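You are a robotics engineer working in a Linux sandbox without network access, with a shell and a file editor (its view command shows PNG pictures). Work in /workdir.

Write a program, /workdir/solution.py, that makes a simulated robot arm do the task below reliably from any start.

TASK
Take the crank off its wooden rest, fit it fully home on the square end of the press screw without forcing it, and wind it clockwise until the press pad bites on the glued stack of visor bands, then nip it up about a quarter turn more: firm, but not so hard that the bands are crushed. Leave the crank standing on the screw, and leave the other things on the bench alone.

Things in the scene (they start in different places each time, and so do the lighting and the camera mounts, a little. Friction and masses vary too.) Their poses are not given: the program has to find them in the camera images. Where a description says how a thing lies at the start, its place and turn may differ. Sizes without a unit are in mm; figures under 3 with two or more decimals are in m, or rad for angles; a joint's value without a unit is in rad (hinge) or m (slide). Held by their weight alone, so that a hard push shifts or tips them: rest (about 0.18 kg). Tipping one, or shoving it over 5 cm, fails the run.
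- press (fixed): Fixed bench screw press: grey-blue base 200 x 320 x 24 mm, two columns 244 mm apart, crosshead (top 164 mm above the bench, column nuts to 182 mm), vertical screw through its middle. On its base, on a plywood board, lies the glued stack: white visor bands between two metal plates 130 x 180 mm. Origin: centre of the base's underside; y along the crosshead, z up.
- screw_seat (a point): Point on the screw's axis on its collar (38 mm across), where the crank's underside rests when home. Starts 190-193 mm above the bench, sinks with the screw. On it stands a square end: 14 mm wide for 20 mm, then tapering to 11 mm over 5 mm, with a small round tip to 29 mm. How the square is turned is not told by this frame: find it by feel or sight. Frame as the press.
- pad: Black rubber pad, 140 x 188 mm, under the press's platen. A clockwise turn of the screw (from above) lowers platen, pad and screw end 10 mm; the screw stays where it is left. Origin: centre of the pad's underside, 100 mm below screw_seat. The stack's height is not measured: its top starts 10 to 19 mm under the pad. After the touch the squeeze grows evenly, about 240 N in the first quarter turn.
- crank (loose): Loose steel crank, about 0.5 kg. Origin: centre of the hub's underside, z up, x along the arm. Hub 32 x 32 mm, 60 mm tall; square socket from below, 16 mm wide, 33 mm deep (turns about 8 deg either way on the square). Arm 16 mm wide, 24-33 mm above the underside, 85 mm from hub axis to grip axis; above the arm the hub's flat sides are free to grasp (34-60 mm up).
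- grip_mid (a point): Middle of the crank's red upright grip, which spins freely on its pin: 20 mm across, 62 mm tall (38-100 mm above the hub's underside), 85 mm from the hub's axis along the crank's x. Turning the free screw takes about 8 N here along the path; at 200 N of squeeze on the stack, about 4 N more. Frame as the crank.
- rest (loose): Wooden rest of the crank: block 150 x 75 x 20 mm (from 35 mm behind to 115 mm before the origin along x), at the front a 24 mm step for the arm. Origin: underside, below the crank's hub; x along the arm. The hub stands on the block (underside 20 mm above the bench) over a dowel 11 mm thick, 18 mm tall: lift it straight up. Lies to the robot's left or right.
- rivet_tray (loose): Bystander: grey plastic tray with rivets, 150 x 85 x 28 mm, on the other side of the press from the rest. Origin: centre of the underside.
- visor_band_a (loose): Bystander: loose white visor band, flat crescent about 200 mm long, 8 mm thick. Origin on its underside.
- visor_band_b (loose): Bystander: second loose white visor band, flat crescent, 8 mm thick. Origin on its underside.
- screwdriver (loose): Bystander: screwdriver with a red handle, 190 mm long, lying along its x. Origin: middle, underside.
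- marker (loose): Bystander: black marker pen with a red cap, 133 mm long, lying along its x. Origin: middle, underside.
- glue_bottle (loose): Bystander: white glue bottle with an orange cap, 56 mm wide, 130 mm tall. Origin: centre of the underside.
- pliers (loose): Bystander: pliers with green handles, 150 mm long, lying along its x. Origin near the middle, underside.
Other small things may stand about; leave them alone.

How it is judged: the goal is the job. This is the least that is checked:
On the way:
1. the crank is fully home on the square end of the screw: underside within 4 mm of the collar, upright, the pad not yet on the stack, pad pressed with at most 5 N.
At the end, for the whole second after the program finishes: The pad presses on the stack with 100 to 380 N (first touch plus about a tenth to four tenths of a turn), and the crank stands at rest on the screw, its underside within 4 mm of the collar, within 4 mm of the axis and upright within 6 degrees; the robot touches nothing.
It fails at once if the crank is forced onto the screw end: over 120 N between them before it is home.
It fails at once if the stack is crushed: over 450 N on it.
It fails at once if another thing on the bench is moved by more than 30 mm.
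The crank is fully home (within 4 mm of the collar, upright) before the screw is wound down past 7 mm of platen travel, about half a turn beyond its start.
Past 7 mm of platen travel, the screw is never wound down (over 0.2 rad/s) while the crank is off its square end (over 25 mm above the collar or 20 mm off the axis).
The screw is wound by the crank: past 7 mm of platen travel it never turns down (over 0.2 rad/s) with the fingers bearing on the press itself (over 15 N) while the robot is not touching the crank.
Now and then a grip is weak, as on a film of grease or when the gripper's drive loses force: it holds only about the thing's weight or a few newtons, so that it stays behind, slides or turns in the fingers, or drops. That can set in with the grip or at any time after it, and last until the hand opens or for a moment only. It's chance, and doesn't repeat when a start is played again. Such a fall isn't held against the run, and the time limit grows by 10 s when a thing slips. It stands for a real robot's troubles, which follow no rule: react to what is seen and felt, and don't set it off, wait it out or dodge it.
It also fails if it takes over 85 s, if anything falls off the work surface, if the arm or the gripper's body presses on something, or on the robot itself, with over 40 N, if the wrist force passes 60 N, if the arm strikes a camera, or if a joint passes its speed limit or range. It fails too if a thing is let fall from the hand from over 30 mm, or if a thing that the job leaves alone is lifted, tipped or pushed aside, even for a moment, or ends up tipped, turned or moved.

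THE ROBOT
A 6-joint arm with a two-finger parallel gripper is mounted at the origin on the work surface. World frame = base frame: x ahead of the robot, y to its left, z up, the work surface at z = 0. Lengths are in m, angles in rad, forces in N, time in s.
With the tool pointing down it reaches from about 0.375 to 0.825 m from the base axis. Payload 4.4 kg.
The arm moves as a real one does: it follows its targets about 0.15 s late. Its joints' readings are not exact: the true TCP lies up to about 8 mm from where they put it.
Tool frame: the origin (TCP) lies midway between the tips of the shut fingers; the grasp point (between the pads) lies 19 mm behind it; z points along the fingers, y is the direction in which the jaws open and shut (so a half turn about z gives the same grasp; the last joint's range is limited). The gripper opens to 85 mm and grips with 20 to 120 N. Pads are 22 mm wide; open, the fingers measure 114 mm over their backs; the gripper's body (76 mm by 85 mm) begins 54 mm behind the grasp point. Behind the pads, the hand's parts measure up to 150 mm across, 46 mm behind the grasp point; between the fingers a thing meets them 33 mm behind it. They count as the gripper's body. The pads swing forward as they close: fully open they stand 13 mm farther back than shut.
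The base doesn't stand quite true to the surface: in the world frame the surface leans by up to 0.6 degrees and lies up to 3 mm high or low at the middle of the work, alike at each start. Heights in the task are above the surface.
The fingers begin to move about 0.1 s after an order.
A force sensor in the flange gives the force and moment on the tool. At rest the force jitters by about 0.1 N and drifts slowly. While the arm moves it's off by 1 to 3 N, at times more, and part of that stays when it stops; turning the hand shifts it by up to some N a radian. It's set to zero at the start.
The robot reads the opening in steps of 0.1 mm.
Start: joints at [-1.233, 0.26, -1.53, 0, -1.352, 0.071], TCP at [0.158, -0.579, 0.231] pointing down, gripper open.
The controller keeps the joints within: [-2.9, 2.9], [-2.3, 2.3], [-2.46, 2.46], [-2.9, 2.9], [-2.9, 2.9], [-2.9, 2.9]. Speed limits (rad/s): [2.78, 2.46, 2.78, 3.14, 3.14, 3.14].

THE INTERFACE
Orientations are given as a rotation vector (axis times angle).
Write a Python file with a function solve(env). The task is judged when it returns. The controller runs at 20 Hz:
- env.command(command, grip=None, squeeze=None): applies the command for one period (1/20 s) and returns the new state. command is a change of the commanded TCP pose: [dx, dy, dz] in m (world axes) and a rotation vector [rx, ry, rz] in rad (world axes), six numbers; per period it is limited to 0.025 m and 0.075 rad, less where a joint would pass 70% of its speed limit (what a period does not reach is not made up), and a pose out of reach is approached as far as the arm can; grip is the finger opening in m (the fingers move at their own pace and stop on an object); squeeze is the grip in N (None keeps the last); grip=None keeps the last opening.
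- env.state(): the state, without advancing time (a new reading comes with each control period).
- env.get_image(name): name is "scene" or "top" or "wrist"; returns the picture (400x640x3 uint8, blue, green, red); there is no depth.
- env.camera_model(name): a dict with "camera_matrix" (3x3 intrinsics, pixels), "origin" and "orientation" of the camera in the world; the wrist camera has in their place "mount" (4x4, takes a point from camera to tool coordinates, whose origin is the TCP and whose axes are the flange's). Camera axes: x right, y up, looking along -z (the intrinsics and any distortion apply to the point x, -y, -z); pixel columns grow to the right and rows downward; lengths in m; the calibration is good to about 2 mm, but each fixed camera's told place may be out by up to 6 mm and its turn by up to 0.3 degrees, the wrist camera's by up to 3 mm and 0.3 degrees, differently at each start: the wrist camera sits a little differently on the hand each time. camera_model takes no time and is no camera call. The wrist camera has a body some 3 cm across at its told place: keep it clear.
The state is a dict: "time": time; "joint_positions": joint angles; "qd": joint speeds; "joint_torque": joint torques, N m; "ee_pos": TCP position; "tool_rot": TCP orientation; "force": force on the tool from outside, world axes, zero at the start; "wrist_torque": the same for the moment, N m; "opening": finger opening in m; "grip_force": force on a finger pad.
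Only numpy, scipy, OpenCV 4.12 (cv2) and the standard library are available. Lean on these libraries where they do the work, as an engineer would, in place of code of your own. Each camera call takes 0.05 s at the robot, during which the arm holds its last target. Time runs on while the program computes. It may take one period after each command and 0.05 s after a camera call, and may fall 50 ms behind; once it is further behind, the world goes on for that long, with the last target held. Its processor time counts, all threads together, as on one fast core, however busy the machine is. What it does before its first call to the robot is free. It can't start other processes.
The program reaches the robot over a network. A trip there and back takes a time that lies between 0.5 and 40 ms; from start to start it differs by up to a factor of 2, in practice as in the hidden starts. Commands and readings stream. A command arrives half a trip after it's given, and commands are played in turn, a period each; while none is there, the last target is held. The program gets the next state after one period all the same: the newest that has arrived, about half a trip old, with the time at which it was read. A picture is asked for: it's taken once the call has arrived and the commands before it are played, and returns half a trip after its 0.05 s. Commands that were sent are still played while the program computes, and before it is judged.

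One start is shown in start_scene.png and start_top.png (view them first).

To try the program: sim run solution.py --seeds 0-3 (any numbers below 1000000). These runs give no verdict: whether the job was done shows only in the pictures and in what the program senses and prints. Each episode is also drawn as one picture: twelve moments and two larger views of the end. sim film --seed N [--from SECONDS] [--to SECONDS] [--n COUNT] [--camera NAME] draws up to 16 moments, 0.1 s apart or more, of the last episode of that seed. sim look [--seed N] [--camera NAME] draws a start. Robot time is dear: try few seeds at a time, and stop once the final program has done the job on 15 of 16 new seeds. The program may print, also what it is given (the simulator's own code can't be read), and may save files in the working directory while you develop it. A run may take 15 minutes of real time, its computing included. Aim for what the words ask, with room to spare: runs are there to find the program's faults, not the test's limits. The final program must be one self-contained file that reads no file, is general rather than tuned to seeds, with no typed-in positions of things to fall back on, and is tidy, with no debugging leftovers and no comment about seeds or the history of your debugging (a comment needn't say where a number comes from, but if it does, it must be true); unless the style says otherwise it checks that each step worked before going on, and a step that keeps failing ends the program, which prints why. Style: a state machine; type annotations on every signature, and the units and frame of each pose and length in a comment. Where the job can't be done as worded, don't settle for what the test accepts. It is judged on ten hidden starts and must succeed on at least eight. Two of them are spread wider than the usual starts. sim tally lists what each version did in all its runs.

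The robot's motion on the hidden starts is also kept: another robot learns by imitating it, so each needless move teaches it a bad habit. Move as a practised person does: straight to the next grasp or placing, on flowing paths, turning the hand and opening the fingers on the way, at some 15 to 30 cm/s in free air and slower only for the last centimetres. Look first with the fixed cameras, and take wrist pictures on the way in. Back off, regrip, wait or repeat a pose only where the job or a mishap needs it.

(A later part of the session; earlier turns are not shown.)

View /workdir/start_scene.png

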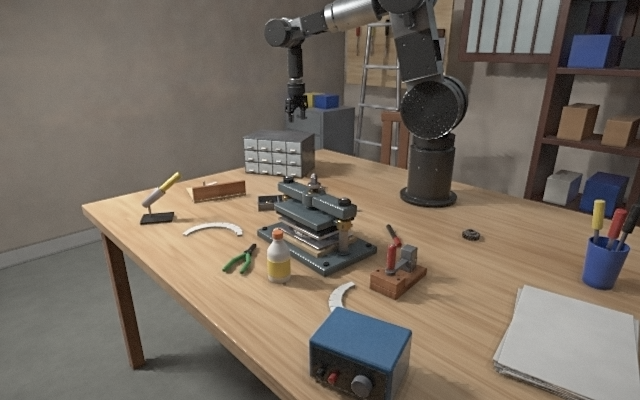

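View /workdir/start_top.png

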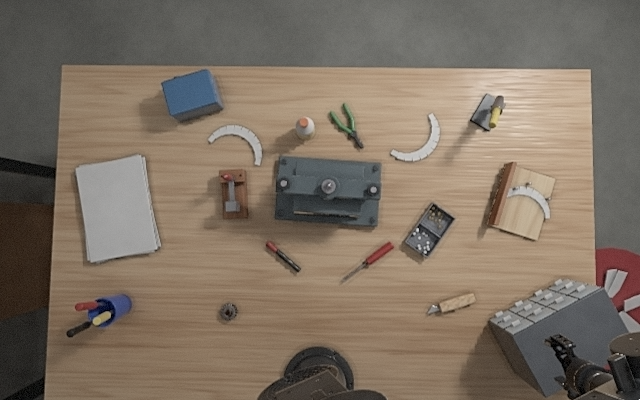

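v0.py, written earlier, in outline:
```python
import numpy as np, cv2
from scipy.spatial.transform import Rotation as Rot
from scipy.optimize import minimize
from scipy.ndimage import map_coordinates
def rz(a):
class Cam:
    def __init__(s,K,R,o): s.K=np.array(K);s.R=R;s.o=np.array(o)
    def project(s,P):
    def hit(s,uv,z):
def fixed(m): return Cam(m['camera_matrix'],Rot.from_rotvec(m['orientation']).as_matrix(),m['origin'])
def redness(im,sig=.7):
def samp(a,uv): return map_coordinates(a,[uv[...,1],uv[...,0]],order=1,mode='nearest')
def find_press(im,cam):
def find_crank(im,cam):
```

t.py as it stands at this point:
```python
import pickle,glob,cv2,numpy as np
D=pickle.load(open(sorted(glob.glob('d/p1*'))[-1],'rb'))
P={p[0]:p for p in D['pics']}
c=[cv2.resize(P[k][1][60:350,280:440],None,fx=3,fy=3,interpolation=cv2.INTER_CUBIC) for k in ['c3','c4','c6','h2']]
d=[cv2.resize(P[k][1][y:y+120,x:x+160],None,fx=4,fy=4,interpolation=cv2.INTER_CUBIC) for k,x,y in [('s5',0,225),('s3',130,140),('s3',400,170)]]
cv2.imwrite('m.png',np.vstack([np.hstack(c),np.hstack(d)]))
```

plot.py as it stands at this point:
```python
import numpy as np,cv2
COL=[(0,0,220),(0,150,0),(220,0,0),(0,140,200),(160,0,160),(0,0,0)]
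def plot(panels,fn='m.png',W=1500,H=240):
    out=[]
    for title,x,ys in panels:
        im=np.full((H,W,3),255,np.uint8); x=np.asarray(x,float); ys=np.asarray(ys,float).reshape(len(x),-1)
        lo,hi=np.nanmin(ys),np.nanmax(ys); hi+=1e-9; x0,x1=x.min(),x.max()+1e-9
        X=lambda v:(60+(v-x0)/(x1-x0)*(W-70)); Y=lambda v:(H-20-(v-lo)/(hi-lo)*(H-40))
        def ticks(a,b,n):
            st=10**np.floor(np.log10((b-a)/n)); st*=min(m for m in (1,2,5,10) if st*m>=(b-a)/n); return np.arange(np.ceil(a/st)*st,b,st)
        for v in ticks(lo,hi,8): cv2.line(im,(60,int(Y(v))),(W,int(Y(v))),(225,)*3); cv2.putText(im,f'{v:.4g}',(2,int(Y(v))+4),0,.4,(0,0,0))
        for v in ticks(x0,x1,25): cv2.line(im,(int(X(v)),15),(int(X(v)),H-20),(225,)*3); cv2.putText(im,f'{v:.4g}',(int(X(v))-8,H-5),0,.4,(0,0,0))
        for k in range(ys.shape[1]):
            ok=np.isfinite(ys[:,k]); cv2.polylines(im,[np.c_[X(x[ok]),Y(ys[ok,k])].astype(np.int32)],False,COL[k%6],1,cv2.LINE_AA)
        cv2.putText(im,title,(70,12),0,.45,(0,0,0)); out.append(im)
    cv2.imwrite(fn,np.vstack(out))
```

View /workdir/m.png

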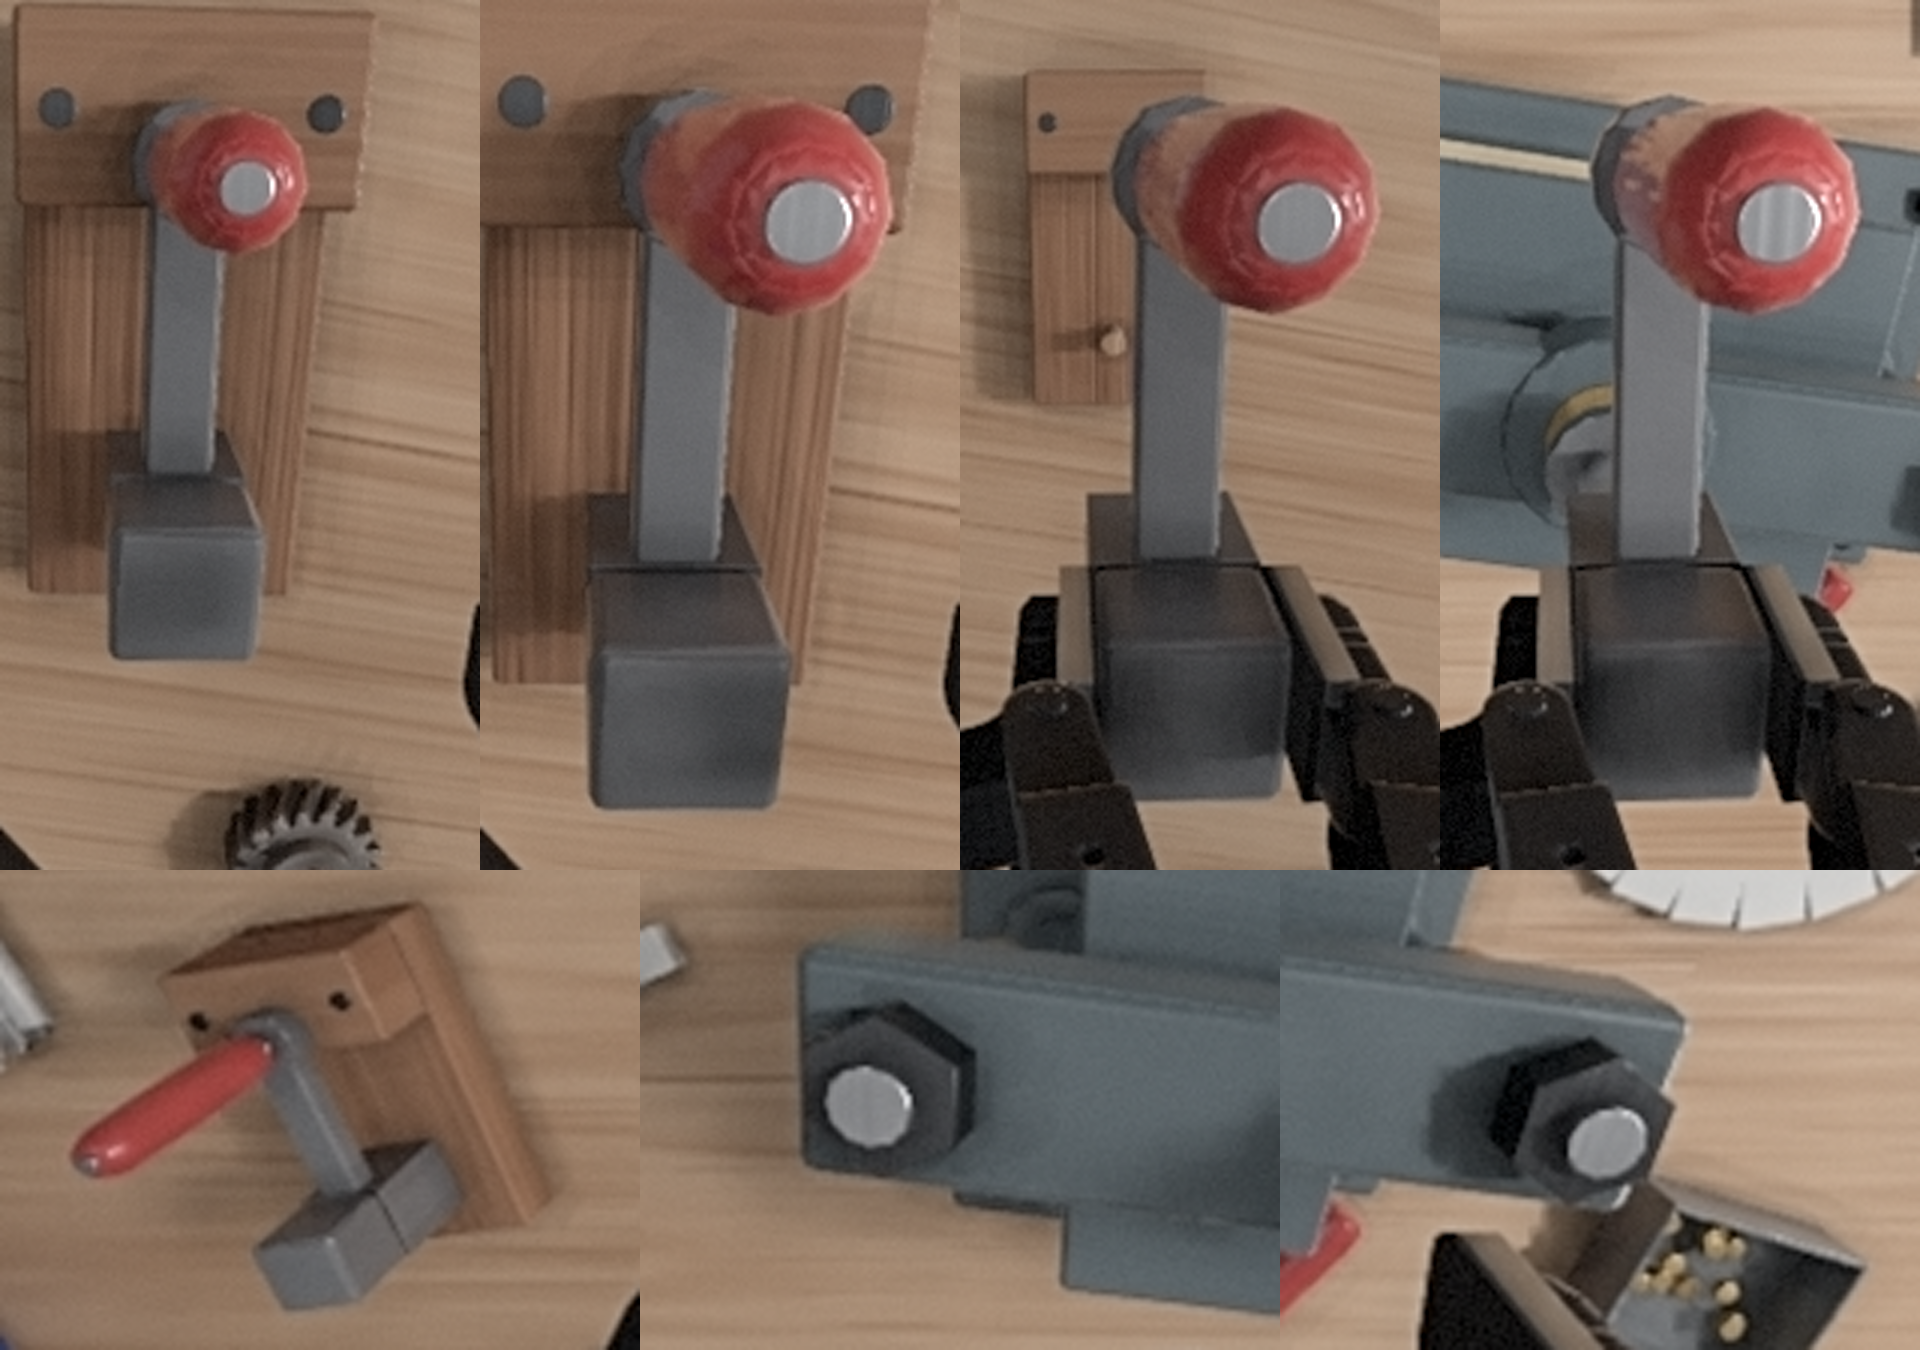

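```bash
cd /workdir; cat > v1.py <<'E'
from v0 import *
from scipy.optimize import least_squares
def seg(a,b,step=.004):
    a,b=np.array(a,float),np.array(b,float); n=max(2,int(np.linalg.norm(b-a)/step)); u=(np.arange(n)[:,None]+.5)/n
    return np.hstack([a+u*(b-a),np.tile((b-a)/np.linalg.norm(b-a),(n,1))])
def circ(c,r,n):
    a=np.arange(n)*2*np.pi/n; z=0*a
    return np.c_[c[0]+r*np.cos(a),c[1]+r*np.sin(a),c[2]+z,-np.sin(a),np.cos(a),z]
def hidden(P,eye,boxes):
    d=eye-P; d=np.where(abs(d)<1e-9,1e-9,d); h=np.zeros(len(P),bool)
    for lo,hi in boxes:
        a,b=(np.array(lo)-P)/d,(np.array(hi)-P)/d
        h|=np.maximum(np.minimum(a,b).max(1),0)<np.minimum(np.maximum(a,b).min(1),1)
    return h
def prep(im): return np.sqrt(cv2.GaussianBlur(im,(0,0),.8).astype(np.float32)+4)
def look(f,uv):
    sh=uv.shape[:-1]; m=uv.reshape(-1,sh[-1],2).astype(np.float32)
    return cv2.remap(f,m,None,cv2.INTER_LINEAR,borderMode=cv2.BORDER_REPLICATE).reshape(*sh,3)
def normals(cam,E):
    uv=cam.project(E[...,:3]); t=cam.project(E[...,:3]+1e-3*E[...,3:])-uv; t/=np.linalg.norm(t,axis=-1,keepdims=True)
    return uv,t[...,::-1]*[1,-1]
def strength(f,uv,n):
    d=look(f,uv+n)-look(f,uv-n); m=d.mean(-1,keepdims=True)
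    return np.sqrt(m[...,0]**2+6*((d-m)**2).sum(-1))
def place(E,p):
    R=Rot.from_euler('ZYX',p[3:6]).as_matrix(); return np.hstack([E[:,:3]@R.T+p[:3],E[:,3:]@R.T])
def search(f,cam,E,p,span,step,yaws=(0,)):
    d=np.arange(-span,span+1e-9,step); G=np.stack(np.meshgrid(d,d,[0.]),-1).reshape(-1,1,3); best=(-1,)
    for a in yaws:
        q=p+[0,0,0,a,0,0]; W=place(E,q); _,n=normals(cam,W)
        S=np.minimum(strength(f,cam.project(W[:,:3]+G),n),2.).mean(1); i=S.argmax()
        if S[i]>best[0]: best=(S[i],q+np.r_[G[i,0],0,0,0])
    return best[1]
def refine(f,cam,E,p,sig,reach=(5,3,2),prior=None,dbg=None):
    p=p.copy(); prior=p.copy() if prior is None else prior
    for r in reach:
        uv,n=normals(cam,place(E,p)); s=np.arange(-r-.5,r+.51,.5)
        G=strength(f,uv[:,None]+s[:,None]*n[:,None],n[:,None])
        k=(G*np.exp(-.5*(s/r)**2))[:,1:-1].argmax(1)+1; i=np.arange(len(k))
        k=np.clip(k+(G[i,k+1]>G[i,k])-(G[i,k-1]>G[i,k]),1,len(s)-2)
        a,b,c=G[i,k-1],G[i,k],G[i,k+1]; off=s[k]+.25*np.clip((c-a)/np.maximum(2*b-a-c,1e-6),-2,2)
        w=np.clip((b-.2)/.8,0,1)*((uv>3)&(uv<[636,396])).all(1)
        J=np.stack([((cam.project(place(E,p+1e-5*e)[:,:3])-uv)*n).sum(1)/1e-5 for e in np.eye(6)],1)
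        dp=np.zeros(6)
        for _ in range(4):
            res=off-J@dp; ww=w/(1+(res/(r*.25))**2)
            dp=np.linalg.solve(J.T@(J*ww[:,None])+np.diag(1/sig**2),J.T@(ww*off)+(prior-p)/sig**2)
        p+=dp
    res=off-J@dp
    if dbg is not None: dbg.update(uv=uv+(J@dp)[:,None]*n,hit=uv+off[:,None]*n,w=w,res=res)
    return p,np.mean((abs(res)<1)&(w>.3))
def wcam(D,s):
    M=np.array(D['wm']['mount']);R=Rot.from_rotvec(s['tool_rot']).as_matrix();return Cam(D['wm']['camera_matrix'],R@M[:3,:3],s['ee_pos']+R@M[:3,3])
def draw(im,dbg,k=3):
    o=cv2.resize(im,None,fx=k,fy=k,interpolation=cv2.INTER_CUBIC)
    for a,b,w in zip(dbg['uv'],dbg['hit'],dbg['w']):
        cv2.circle(o,tuple(np.round((a+.5)*k-.5).astype(int)),1,(0,255,0),-1)
        if w>.3: cv2.circle(o,tuple(np.round((b+.5)*k-.5).astype(int)),1,(255,0,255),-1)
    return o
E
cat > t.py <<'E'
from v1 import *
import pickle,glob,time
np.set_printoptions(precision=4,suppress=True,linewidth=200)
D=pickle.load(open(sorted(glob.glob('d/p1*'))[-1],'rb'))
E=np.vstack([circ([0,-.122,.182],.008,20),circ([0,.122,.182],.008,20),circ([0,0,.1915],.019,32)])
for p in D['pics']:
    if p[0][0]=='c':continue
    cam=wcam(D,p[3]);t=time.time();f=prep(p[1]);q=np.r_[D['press'][:2],0,D['press'][2],0,0]
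    q=search(f,cam,E,q,.016,.002,(-.03,0,.03));dbg={}
    q,ok=refine(f,cam,E,q,np.array([.02,.02,.02,.1,.003,.003]),dbg=dbg)
    r=dbg['res'];print(p[0],q,round(ok,2),np.array([np.median(r[:20]),np.median(r[20:40]),np.median(r[40:])]),p[2]['ee_pos'][1].round(4),p[3]['ee_pos'][1].round(4),round(time.time()-t,3))
    if p[0]=='s5':
        o=draw(p[1],dbg)
        top=np.stack(np.meshgrid(np.arange(-.17,.17,.00025),np.arange(-.05,.05,.00025),[0.]),-1)[:,:,0][...,[1,0,2]]+[0,0,.164]
        w=cv2.remap(p[1],cam.project(top@rz(q[3]).T+q[:3]).astype(np.float32),None,cv2.INTER_CUBIC)
        for x in range(0,1360,40): cv2.line(w,(x,0),(x,8),(0,255,0))
        for x in range(0,400,40): cv2.line(w,(0,x),(8,x),(0,255,0))
        cv2.imwrite('m.png',np.vstack([o[:600,300:1660],w]))
E
python3 t.py
```

View /workdir/m.png

```text
s1 [ 0.6562 -0.026  -0.0039 -0.1777 -0.     -0.0003] 0.42 [-0.8708  0.2656  0.7687] -0.1051 -0.1051 0.019
s2 [ 0.6565 -0.0227  0.006  -0.1439 -0.      0.0012] 0.85 [-0.3272 -0.4702  0.302 ] -0.0643 -0.0644 0.016
s3 [ 0.6559 -0.0226  0.0057 -0.1438 -0.0001  0.0014] 0.79 [-0.2565 -0.4292  0.3275] -0.0244 -0.0243 0.014
mv [ 0.656  -0.0215  0.0057 -0.1443 -0.0001  0.0017] 0.85 [-0.2086 -0.4626  0.2663] -0.0243 -0.0229 0.029
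mv [ 0.6598 -0.0243 -0.0001 -0.1997 -0.      0.0001] 0.51 [-0.4311 -0.5164  0.3238] -0.0156 -0.0113 0.015
mv [ 0.6545 -0.0187  0.0055 -0.1441 -0.      0.0018] 0.82 [-0.2579 -0.3572  0.0585] 0.0012 0.0065 0.013
mv [ 0.6539 -0.0171 -0.0008 -0.1441  0.0002  0.0012] 0.5 [-0.4727 -0.7514 -0.2418] 0.0205 0.0267 0.014
mv [ 0.655  -0.0198  0.005  -0.1442 -0.0001  0.0017] 0.86 [-0.2201 -0.4231  0.2151] 0.0391 0.0432 0.015
mv [ 0.655  -0.0217  0.0042 -0.1438 -0.0001  0.0016] 0.85 [-0.2527 -0.2293  0.3152] 0.0518 0.0538 0.014
s4 [ 0.6549 -0.0232  0.004  -0.1441 -0.0001  0.0018] 0.86 [-0.1838 -0.4362  0.3102] 0.0553 0.0553 0.014
s5 [ 0.6556 -0.023   0.0052 -0.1467 -0.      0.002 ] 0.94 [ 0.0188 -0.223   0.4278] -0.0237 -0.0239 0.015
h1 [ 0.6551 -0.023   0.0045 -0.1438 -0.0001  0.0016] 0.83 [-0.1827 -0.3783  0.1888] 0.036 0.036 0.016
h2 [ 0.6586 -0.0284 -0.0019 -0.1979  0.      0.0001] 0.44 [-0.6369 -0.6589 -0.611 ] -0.0248 -0.0248 0.014
h3 [ 0.6574 -0.0265 -0.0013 -0.1841 -0.     -0.0005] 0.4 [-0.5214  0.6243  0.4888] -0.0647 -0.0647 0.015
```

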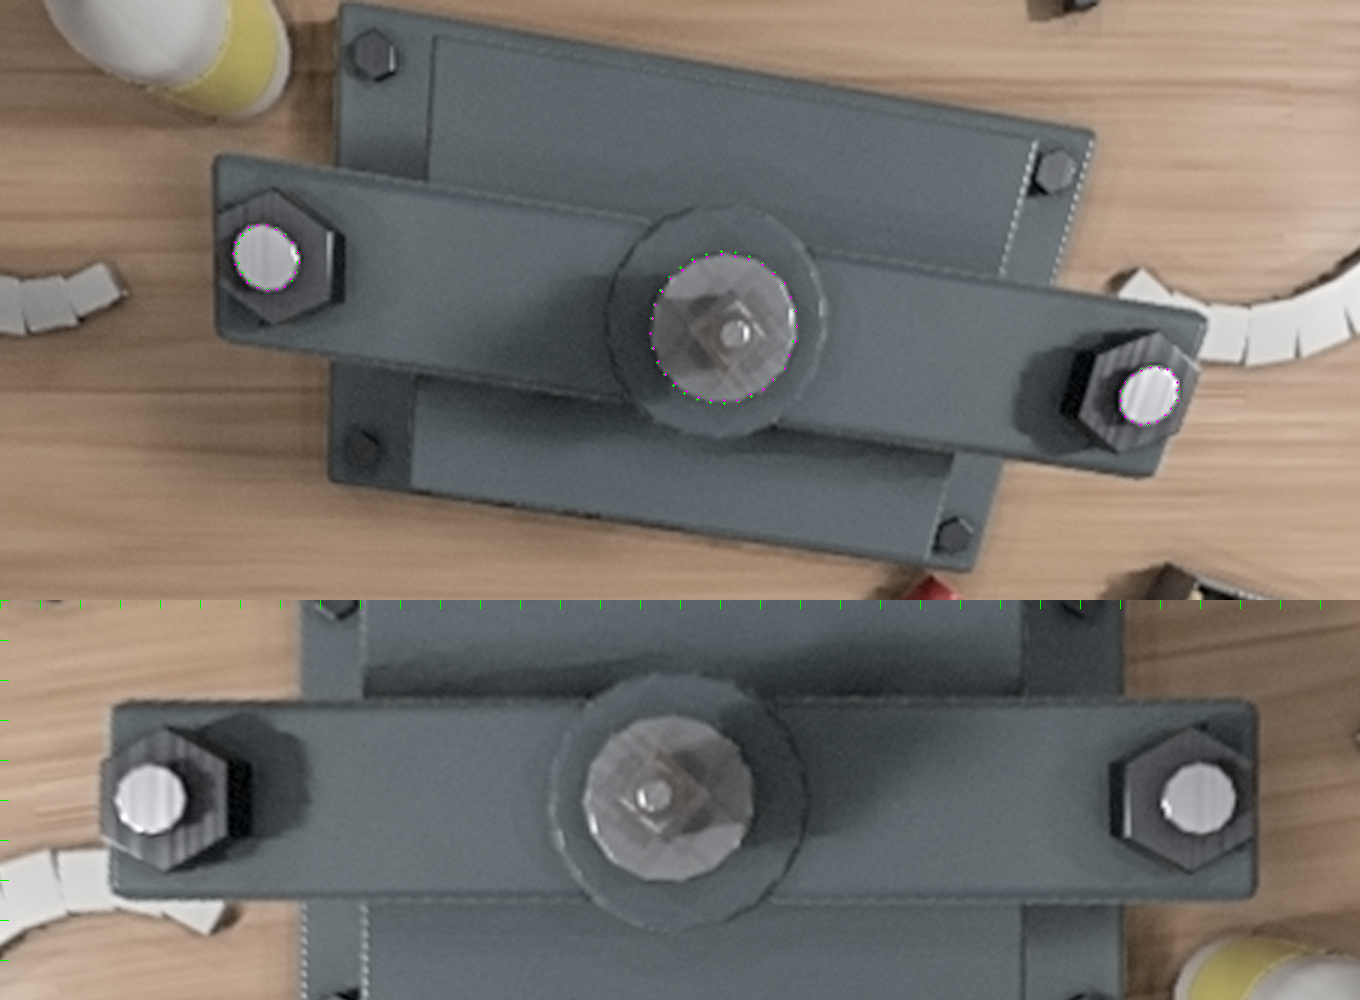

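```bash
cd /workdir; cat >> v1.py <<'E'
import itertools
def box_sil(lo,hi,eye,step=.003):
    lo,hi=np.array(lo),np.array(hi); out=[np.zeros((0,6))]
    for k in range(3):
        i,j=(k+1)%3,(k+2)%3
        for si,sj in itertools.product((0,1),repeat=2):
            fi=eye[i]>hi[i] if si else eye[i]<lo[i]; fj=eye[j]>hi[j] if sj else eye[j]<lo[j]
            if fi!=fj:
                a=lo.copy();a[i]=(lo,hi)[si][i];a[j]=(lo,hi)[sj][j];b=a.copy();b[k]=hi[k];a[k]+=.002;b[k]-=.002;out.append(seg(a,b,step))
    return np.vstack(out)
HUB=([-.016,-.016,0],[.016,.016,.0593]);ARM=([.016,-.008,.024],[.074,.008,.033]);GRIP=([.074,-.011,.024],[.096,.011,.098])
def crank_edges(eye,capz=.1,capr=.004,ballz=.09):
    E=np.vstack([box_sil(*HUB,eye),box_sil(*ARM,eye)])
    E=E[~hidden(E[:,:3],eye,[(np.add(a,3e-4),np.add(b,-3e-4)) for a,b in(HUB,ARM,GRIP)])]
    return np.vstack([E,circ([.085,0,capz],capr,16)])
def to_obj(p,x): return Rot.from_euler('ZYX',p[3:6]).inv().apply(x-p[:3])
PRESS=np.vstack([circ([0,-.122,.182],.0083,20),circ([0,.122,.182],.0083,20),circ([0,0,.1915],.0187,32)])
def studs(f,cam,p):
    d=np.arange(-40,41)*.001; G=np.stack(np.meshgrid(d,d,[0.]),-1)[:,:,0]
    k=np.hypot(*np.mgrid[-14:15,-14:15]); K=((k<7.5)/(k<7.5).sum()-((k>9.5)&(k<13.5))/((k>9.5)&(k<13.5)).sum()).astype(np.float32)
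    o=[]
    for y in(-.122,.122):
        c=p[:3]+rz(p[3])@[0,y,.182]; S=cv2.matchTemplate(look(f,cam.project(G+c)).min(-1),K,cv2.TM_CCOEFF_NORMED)
        i,j=np.unravel_index(S.argmax(),S.shape); o.append(c+G[i+14,j+14]); 
    a,b=cam.o+(np.array(o)-cam.o)*.244/np.linalg.norm(o[1]-o[0])
    return np.r_[(a+b)/2-[0,0,.182],np.arctan2(a[0]-b[0],b[1]-a[1]),0,0]
def square_scores(f,cam,seat,A):
    S=[]
    side=np.vstack([seg([.007,-.006,0],[.007,.006,0],.0015),seg([.007,-.006,.02],[.007,.006,.02],.0015),seg([.0055,-.005,.025],[.0055,.005,.025],.00125),seg([.007,.007,.001],[.007,.007,.02],.002)])
    for a in A:
        W=[]
        for k in range(4):
            R=rz(a+k*np.pi/2); e=(cam.o-seat)@R
            m=np.r_[[e[0]>.007]*8,[e[0]>-.3*e[2]]*8,[True]*8,[max(e[0],e[1])>.007]*9]
            W.append(np.hstack([side[:,:3]@R.T+seat,side[:,3:]@R.T])[m])
        W=np.vstack(W); uv,n=normals(cam,W)
        a_,b_=strength(f,uv,n*.8),strength(f,uv,n[:,::-1]*[.8,-.8])
        S.append(np.mean((a_-b_)/(a_+b_+.3)))
    return np.array(S)
E
cat > t.py <<'E'
from v1 import *
from plot import plot
import pickle,glob,time
np.set_printoptions(precision=4,suppress=True,linewidth=200)
D=pickle.load(open(sorted(glob.glob('d/p1*'))[-1],'rb'))
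A=np.radians(np.arange(0,90,2));SS=[];c=[]
for p in D['pics']:
    cam=wcam(D,p[3]);t=time.time();f=prep(p[1]);dbg={}
    if p[0][0]!='c':
        q=studs(f,cam,np.r_[D['press'][:2],0,D['press'][2],0,0])
        q,ok=refine(f,cam,PRESS,q,np.array([.02,.02,.02,.1,.003,.003]),dbg=dbg)
        S=square_scores(f,cam,q[:3]+[0,0,.1915],A);SS.append(S)
        print(p[0],q,round(ok,2),np.degrees(A[S.argmax()]),S.max().round(2),round(time.time()-t,3))
    elif p[0]<'c5':
        q=np.r_[D['crank'][:2],.02,D['crank'][2],0,0] if p[0]=='c1' else q
        E=crank_edges(to_obj(q,cam.o))
        if p[0]=='c1': q=search(f,cam,E,q,.016,.002,(-.06,0,.06))
        q,ok=refine(f,cam,E,q,np.array([.02,.02,.01,.1,.003,.003]),dbg=dbg);print(p[0],q,ok,np.median(dbg['res'][-16:]),round(time.time()-t,3));c.append(draw(p[1],dbg)[180:1050,840:1320])
    if p[0] in('c5','c6','h1','h2','h3'):
        M=np.diag([1,-1,-1,1])@np.array(D['wm']['mount']);cam=Cam(D['wm']['camera_matrix'],M[:3,:3],M[:3,3])
        q=np.array([0,0,-.034,0,0,0]);E=crank_edges(to_obj(q,cam.o));q=search(f,cam,E,q,.008,.001)
        q,ok=refine(f,cam,E,q,np.array([.02,.02,.02,.01,.1,.01]),reach=(8,5,3,2),dbg=dbg);print('   hand',q,ok,np.median(dbg['res'][-16:]));c.append(draw(p[1],dbg)[180:1050,840:1320])
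cv2.imwrite('m.png',np.vstack([np.hstack(c[:4]),np.hstack(c[5:9])]))
plot([('sq',np.degrees(A),np.array(SS).T)],'m2.png',H=400)
E
python3 t.py
```

View /workdir/m.png

View /workdir/m2.png

```text
s1 [ 0.6568 -0.0226  0.0071 -0.1434  0.0001  0.0018] 0.92 36.0 0.16 0.069
s2 [ 0.6565 -0.0224  0.0064 -0.1437  0.      0.0019] 0.96 42.0 0.09 0.064
s3 [ 0.6561 -0.0223  0.0061 -0.1432  0.0001  0.0021] 0.92 38.0 0.2 0.028
mv [ 0.6561 -0.0211  0.0061 -0.1435  0.0001  0.0023] 0.93 36.0 0.19 0.041
mv [ 0.6561 -0.0189  0.0061 -0.1427 -0.      0.0023] 0.94 38.0 0.23 0.028
mv [ 0.6547 -0.0182  0.0059 -0.1435  0.0001  0.0025] 0.89 38.0 0.24 0.026
mv [ 0.6562 -0.0181  0.0067 -0.1433 -0.      0.0023] 0.88 36.0 0.19 0.029
mv [ 0.6552 -0.0193  0.0056 -0.1437 -0.      0.0025] 0.97 36.0 0.21 0.028
mv [ 0.6551 -0.0211  0.0048 -0.1434 -0.      0.0022] 0.93 38.0 0.23 0.026
s4 [ 0.6551 -0.0227  0.0046 -0.1437 -0.0001  0.0024] 0.93 36.0 0.2 0.032
s5 [ 0.6555 -0.0229  0.0055 -0.1469  0.      0.002 ] 1.0 40.0 0.2 0.034
c1 [0.3358 0.3572 0.024  0.1538 0.0007 0.0006] 0.8524590163934426 0.21018024590776274 0.02
c2 [0.3359 0.3568 0.0236 0.1488 0.0018 0.0015] 0.7203389830508474 0.45030808476137846 0.01
c3 [0.3364 0.3568 0.0245 0.1502 0.0033 0.0028] 0.6016949152542372 0.755176542812346 0.008
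c4 [0.3364 0.3574 0.0253 0.1452 0.0048 0.0061] 0.7008547008547008 1.2407938254496287 0.006
   hand [-0.0136 -0.0015 -0.0376 -0.0107  0.0478  0.0045] 0.6583333333333333 0.008360068109442939
   hand [-0.0104 -0.0005 -0.0355  0.0028  0.0191  0.0117] 0.6333333333333333 1.0111153727980897
h1 [ 0.6552 -0.0225  0.005  -0.1434 -0.0001  0.002 ] 0.92 36.0 0.2 0.026
   hand [-0.0141 -0.0016 -0.0379 -0.0126  0.0524  0.0034] 0.6416666666666667 -0.08293999193705967
h2 [ 0.656  -0.0223  0.0059 -0.1426 -0.      0.0014] 0.69 50.0 0.07 0.052
   hand [-0.0141 -0.0016 -0.0379 -0.0126  0.0519  0.0029] 0.6083333333333333 -0.07118744075077403
h3 [ 0.6564 -0.0223  0.0067 -0.1431  0.0001  0.0022] 0.93 46.0 0.14 0.027
   hand [-0.0139 -0.0015 -0.0378 -0.0127  0.0509  0.0028] 0.625 -0.0014352013028866295
```

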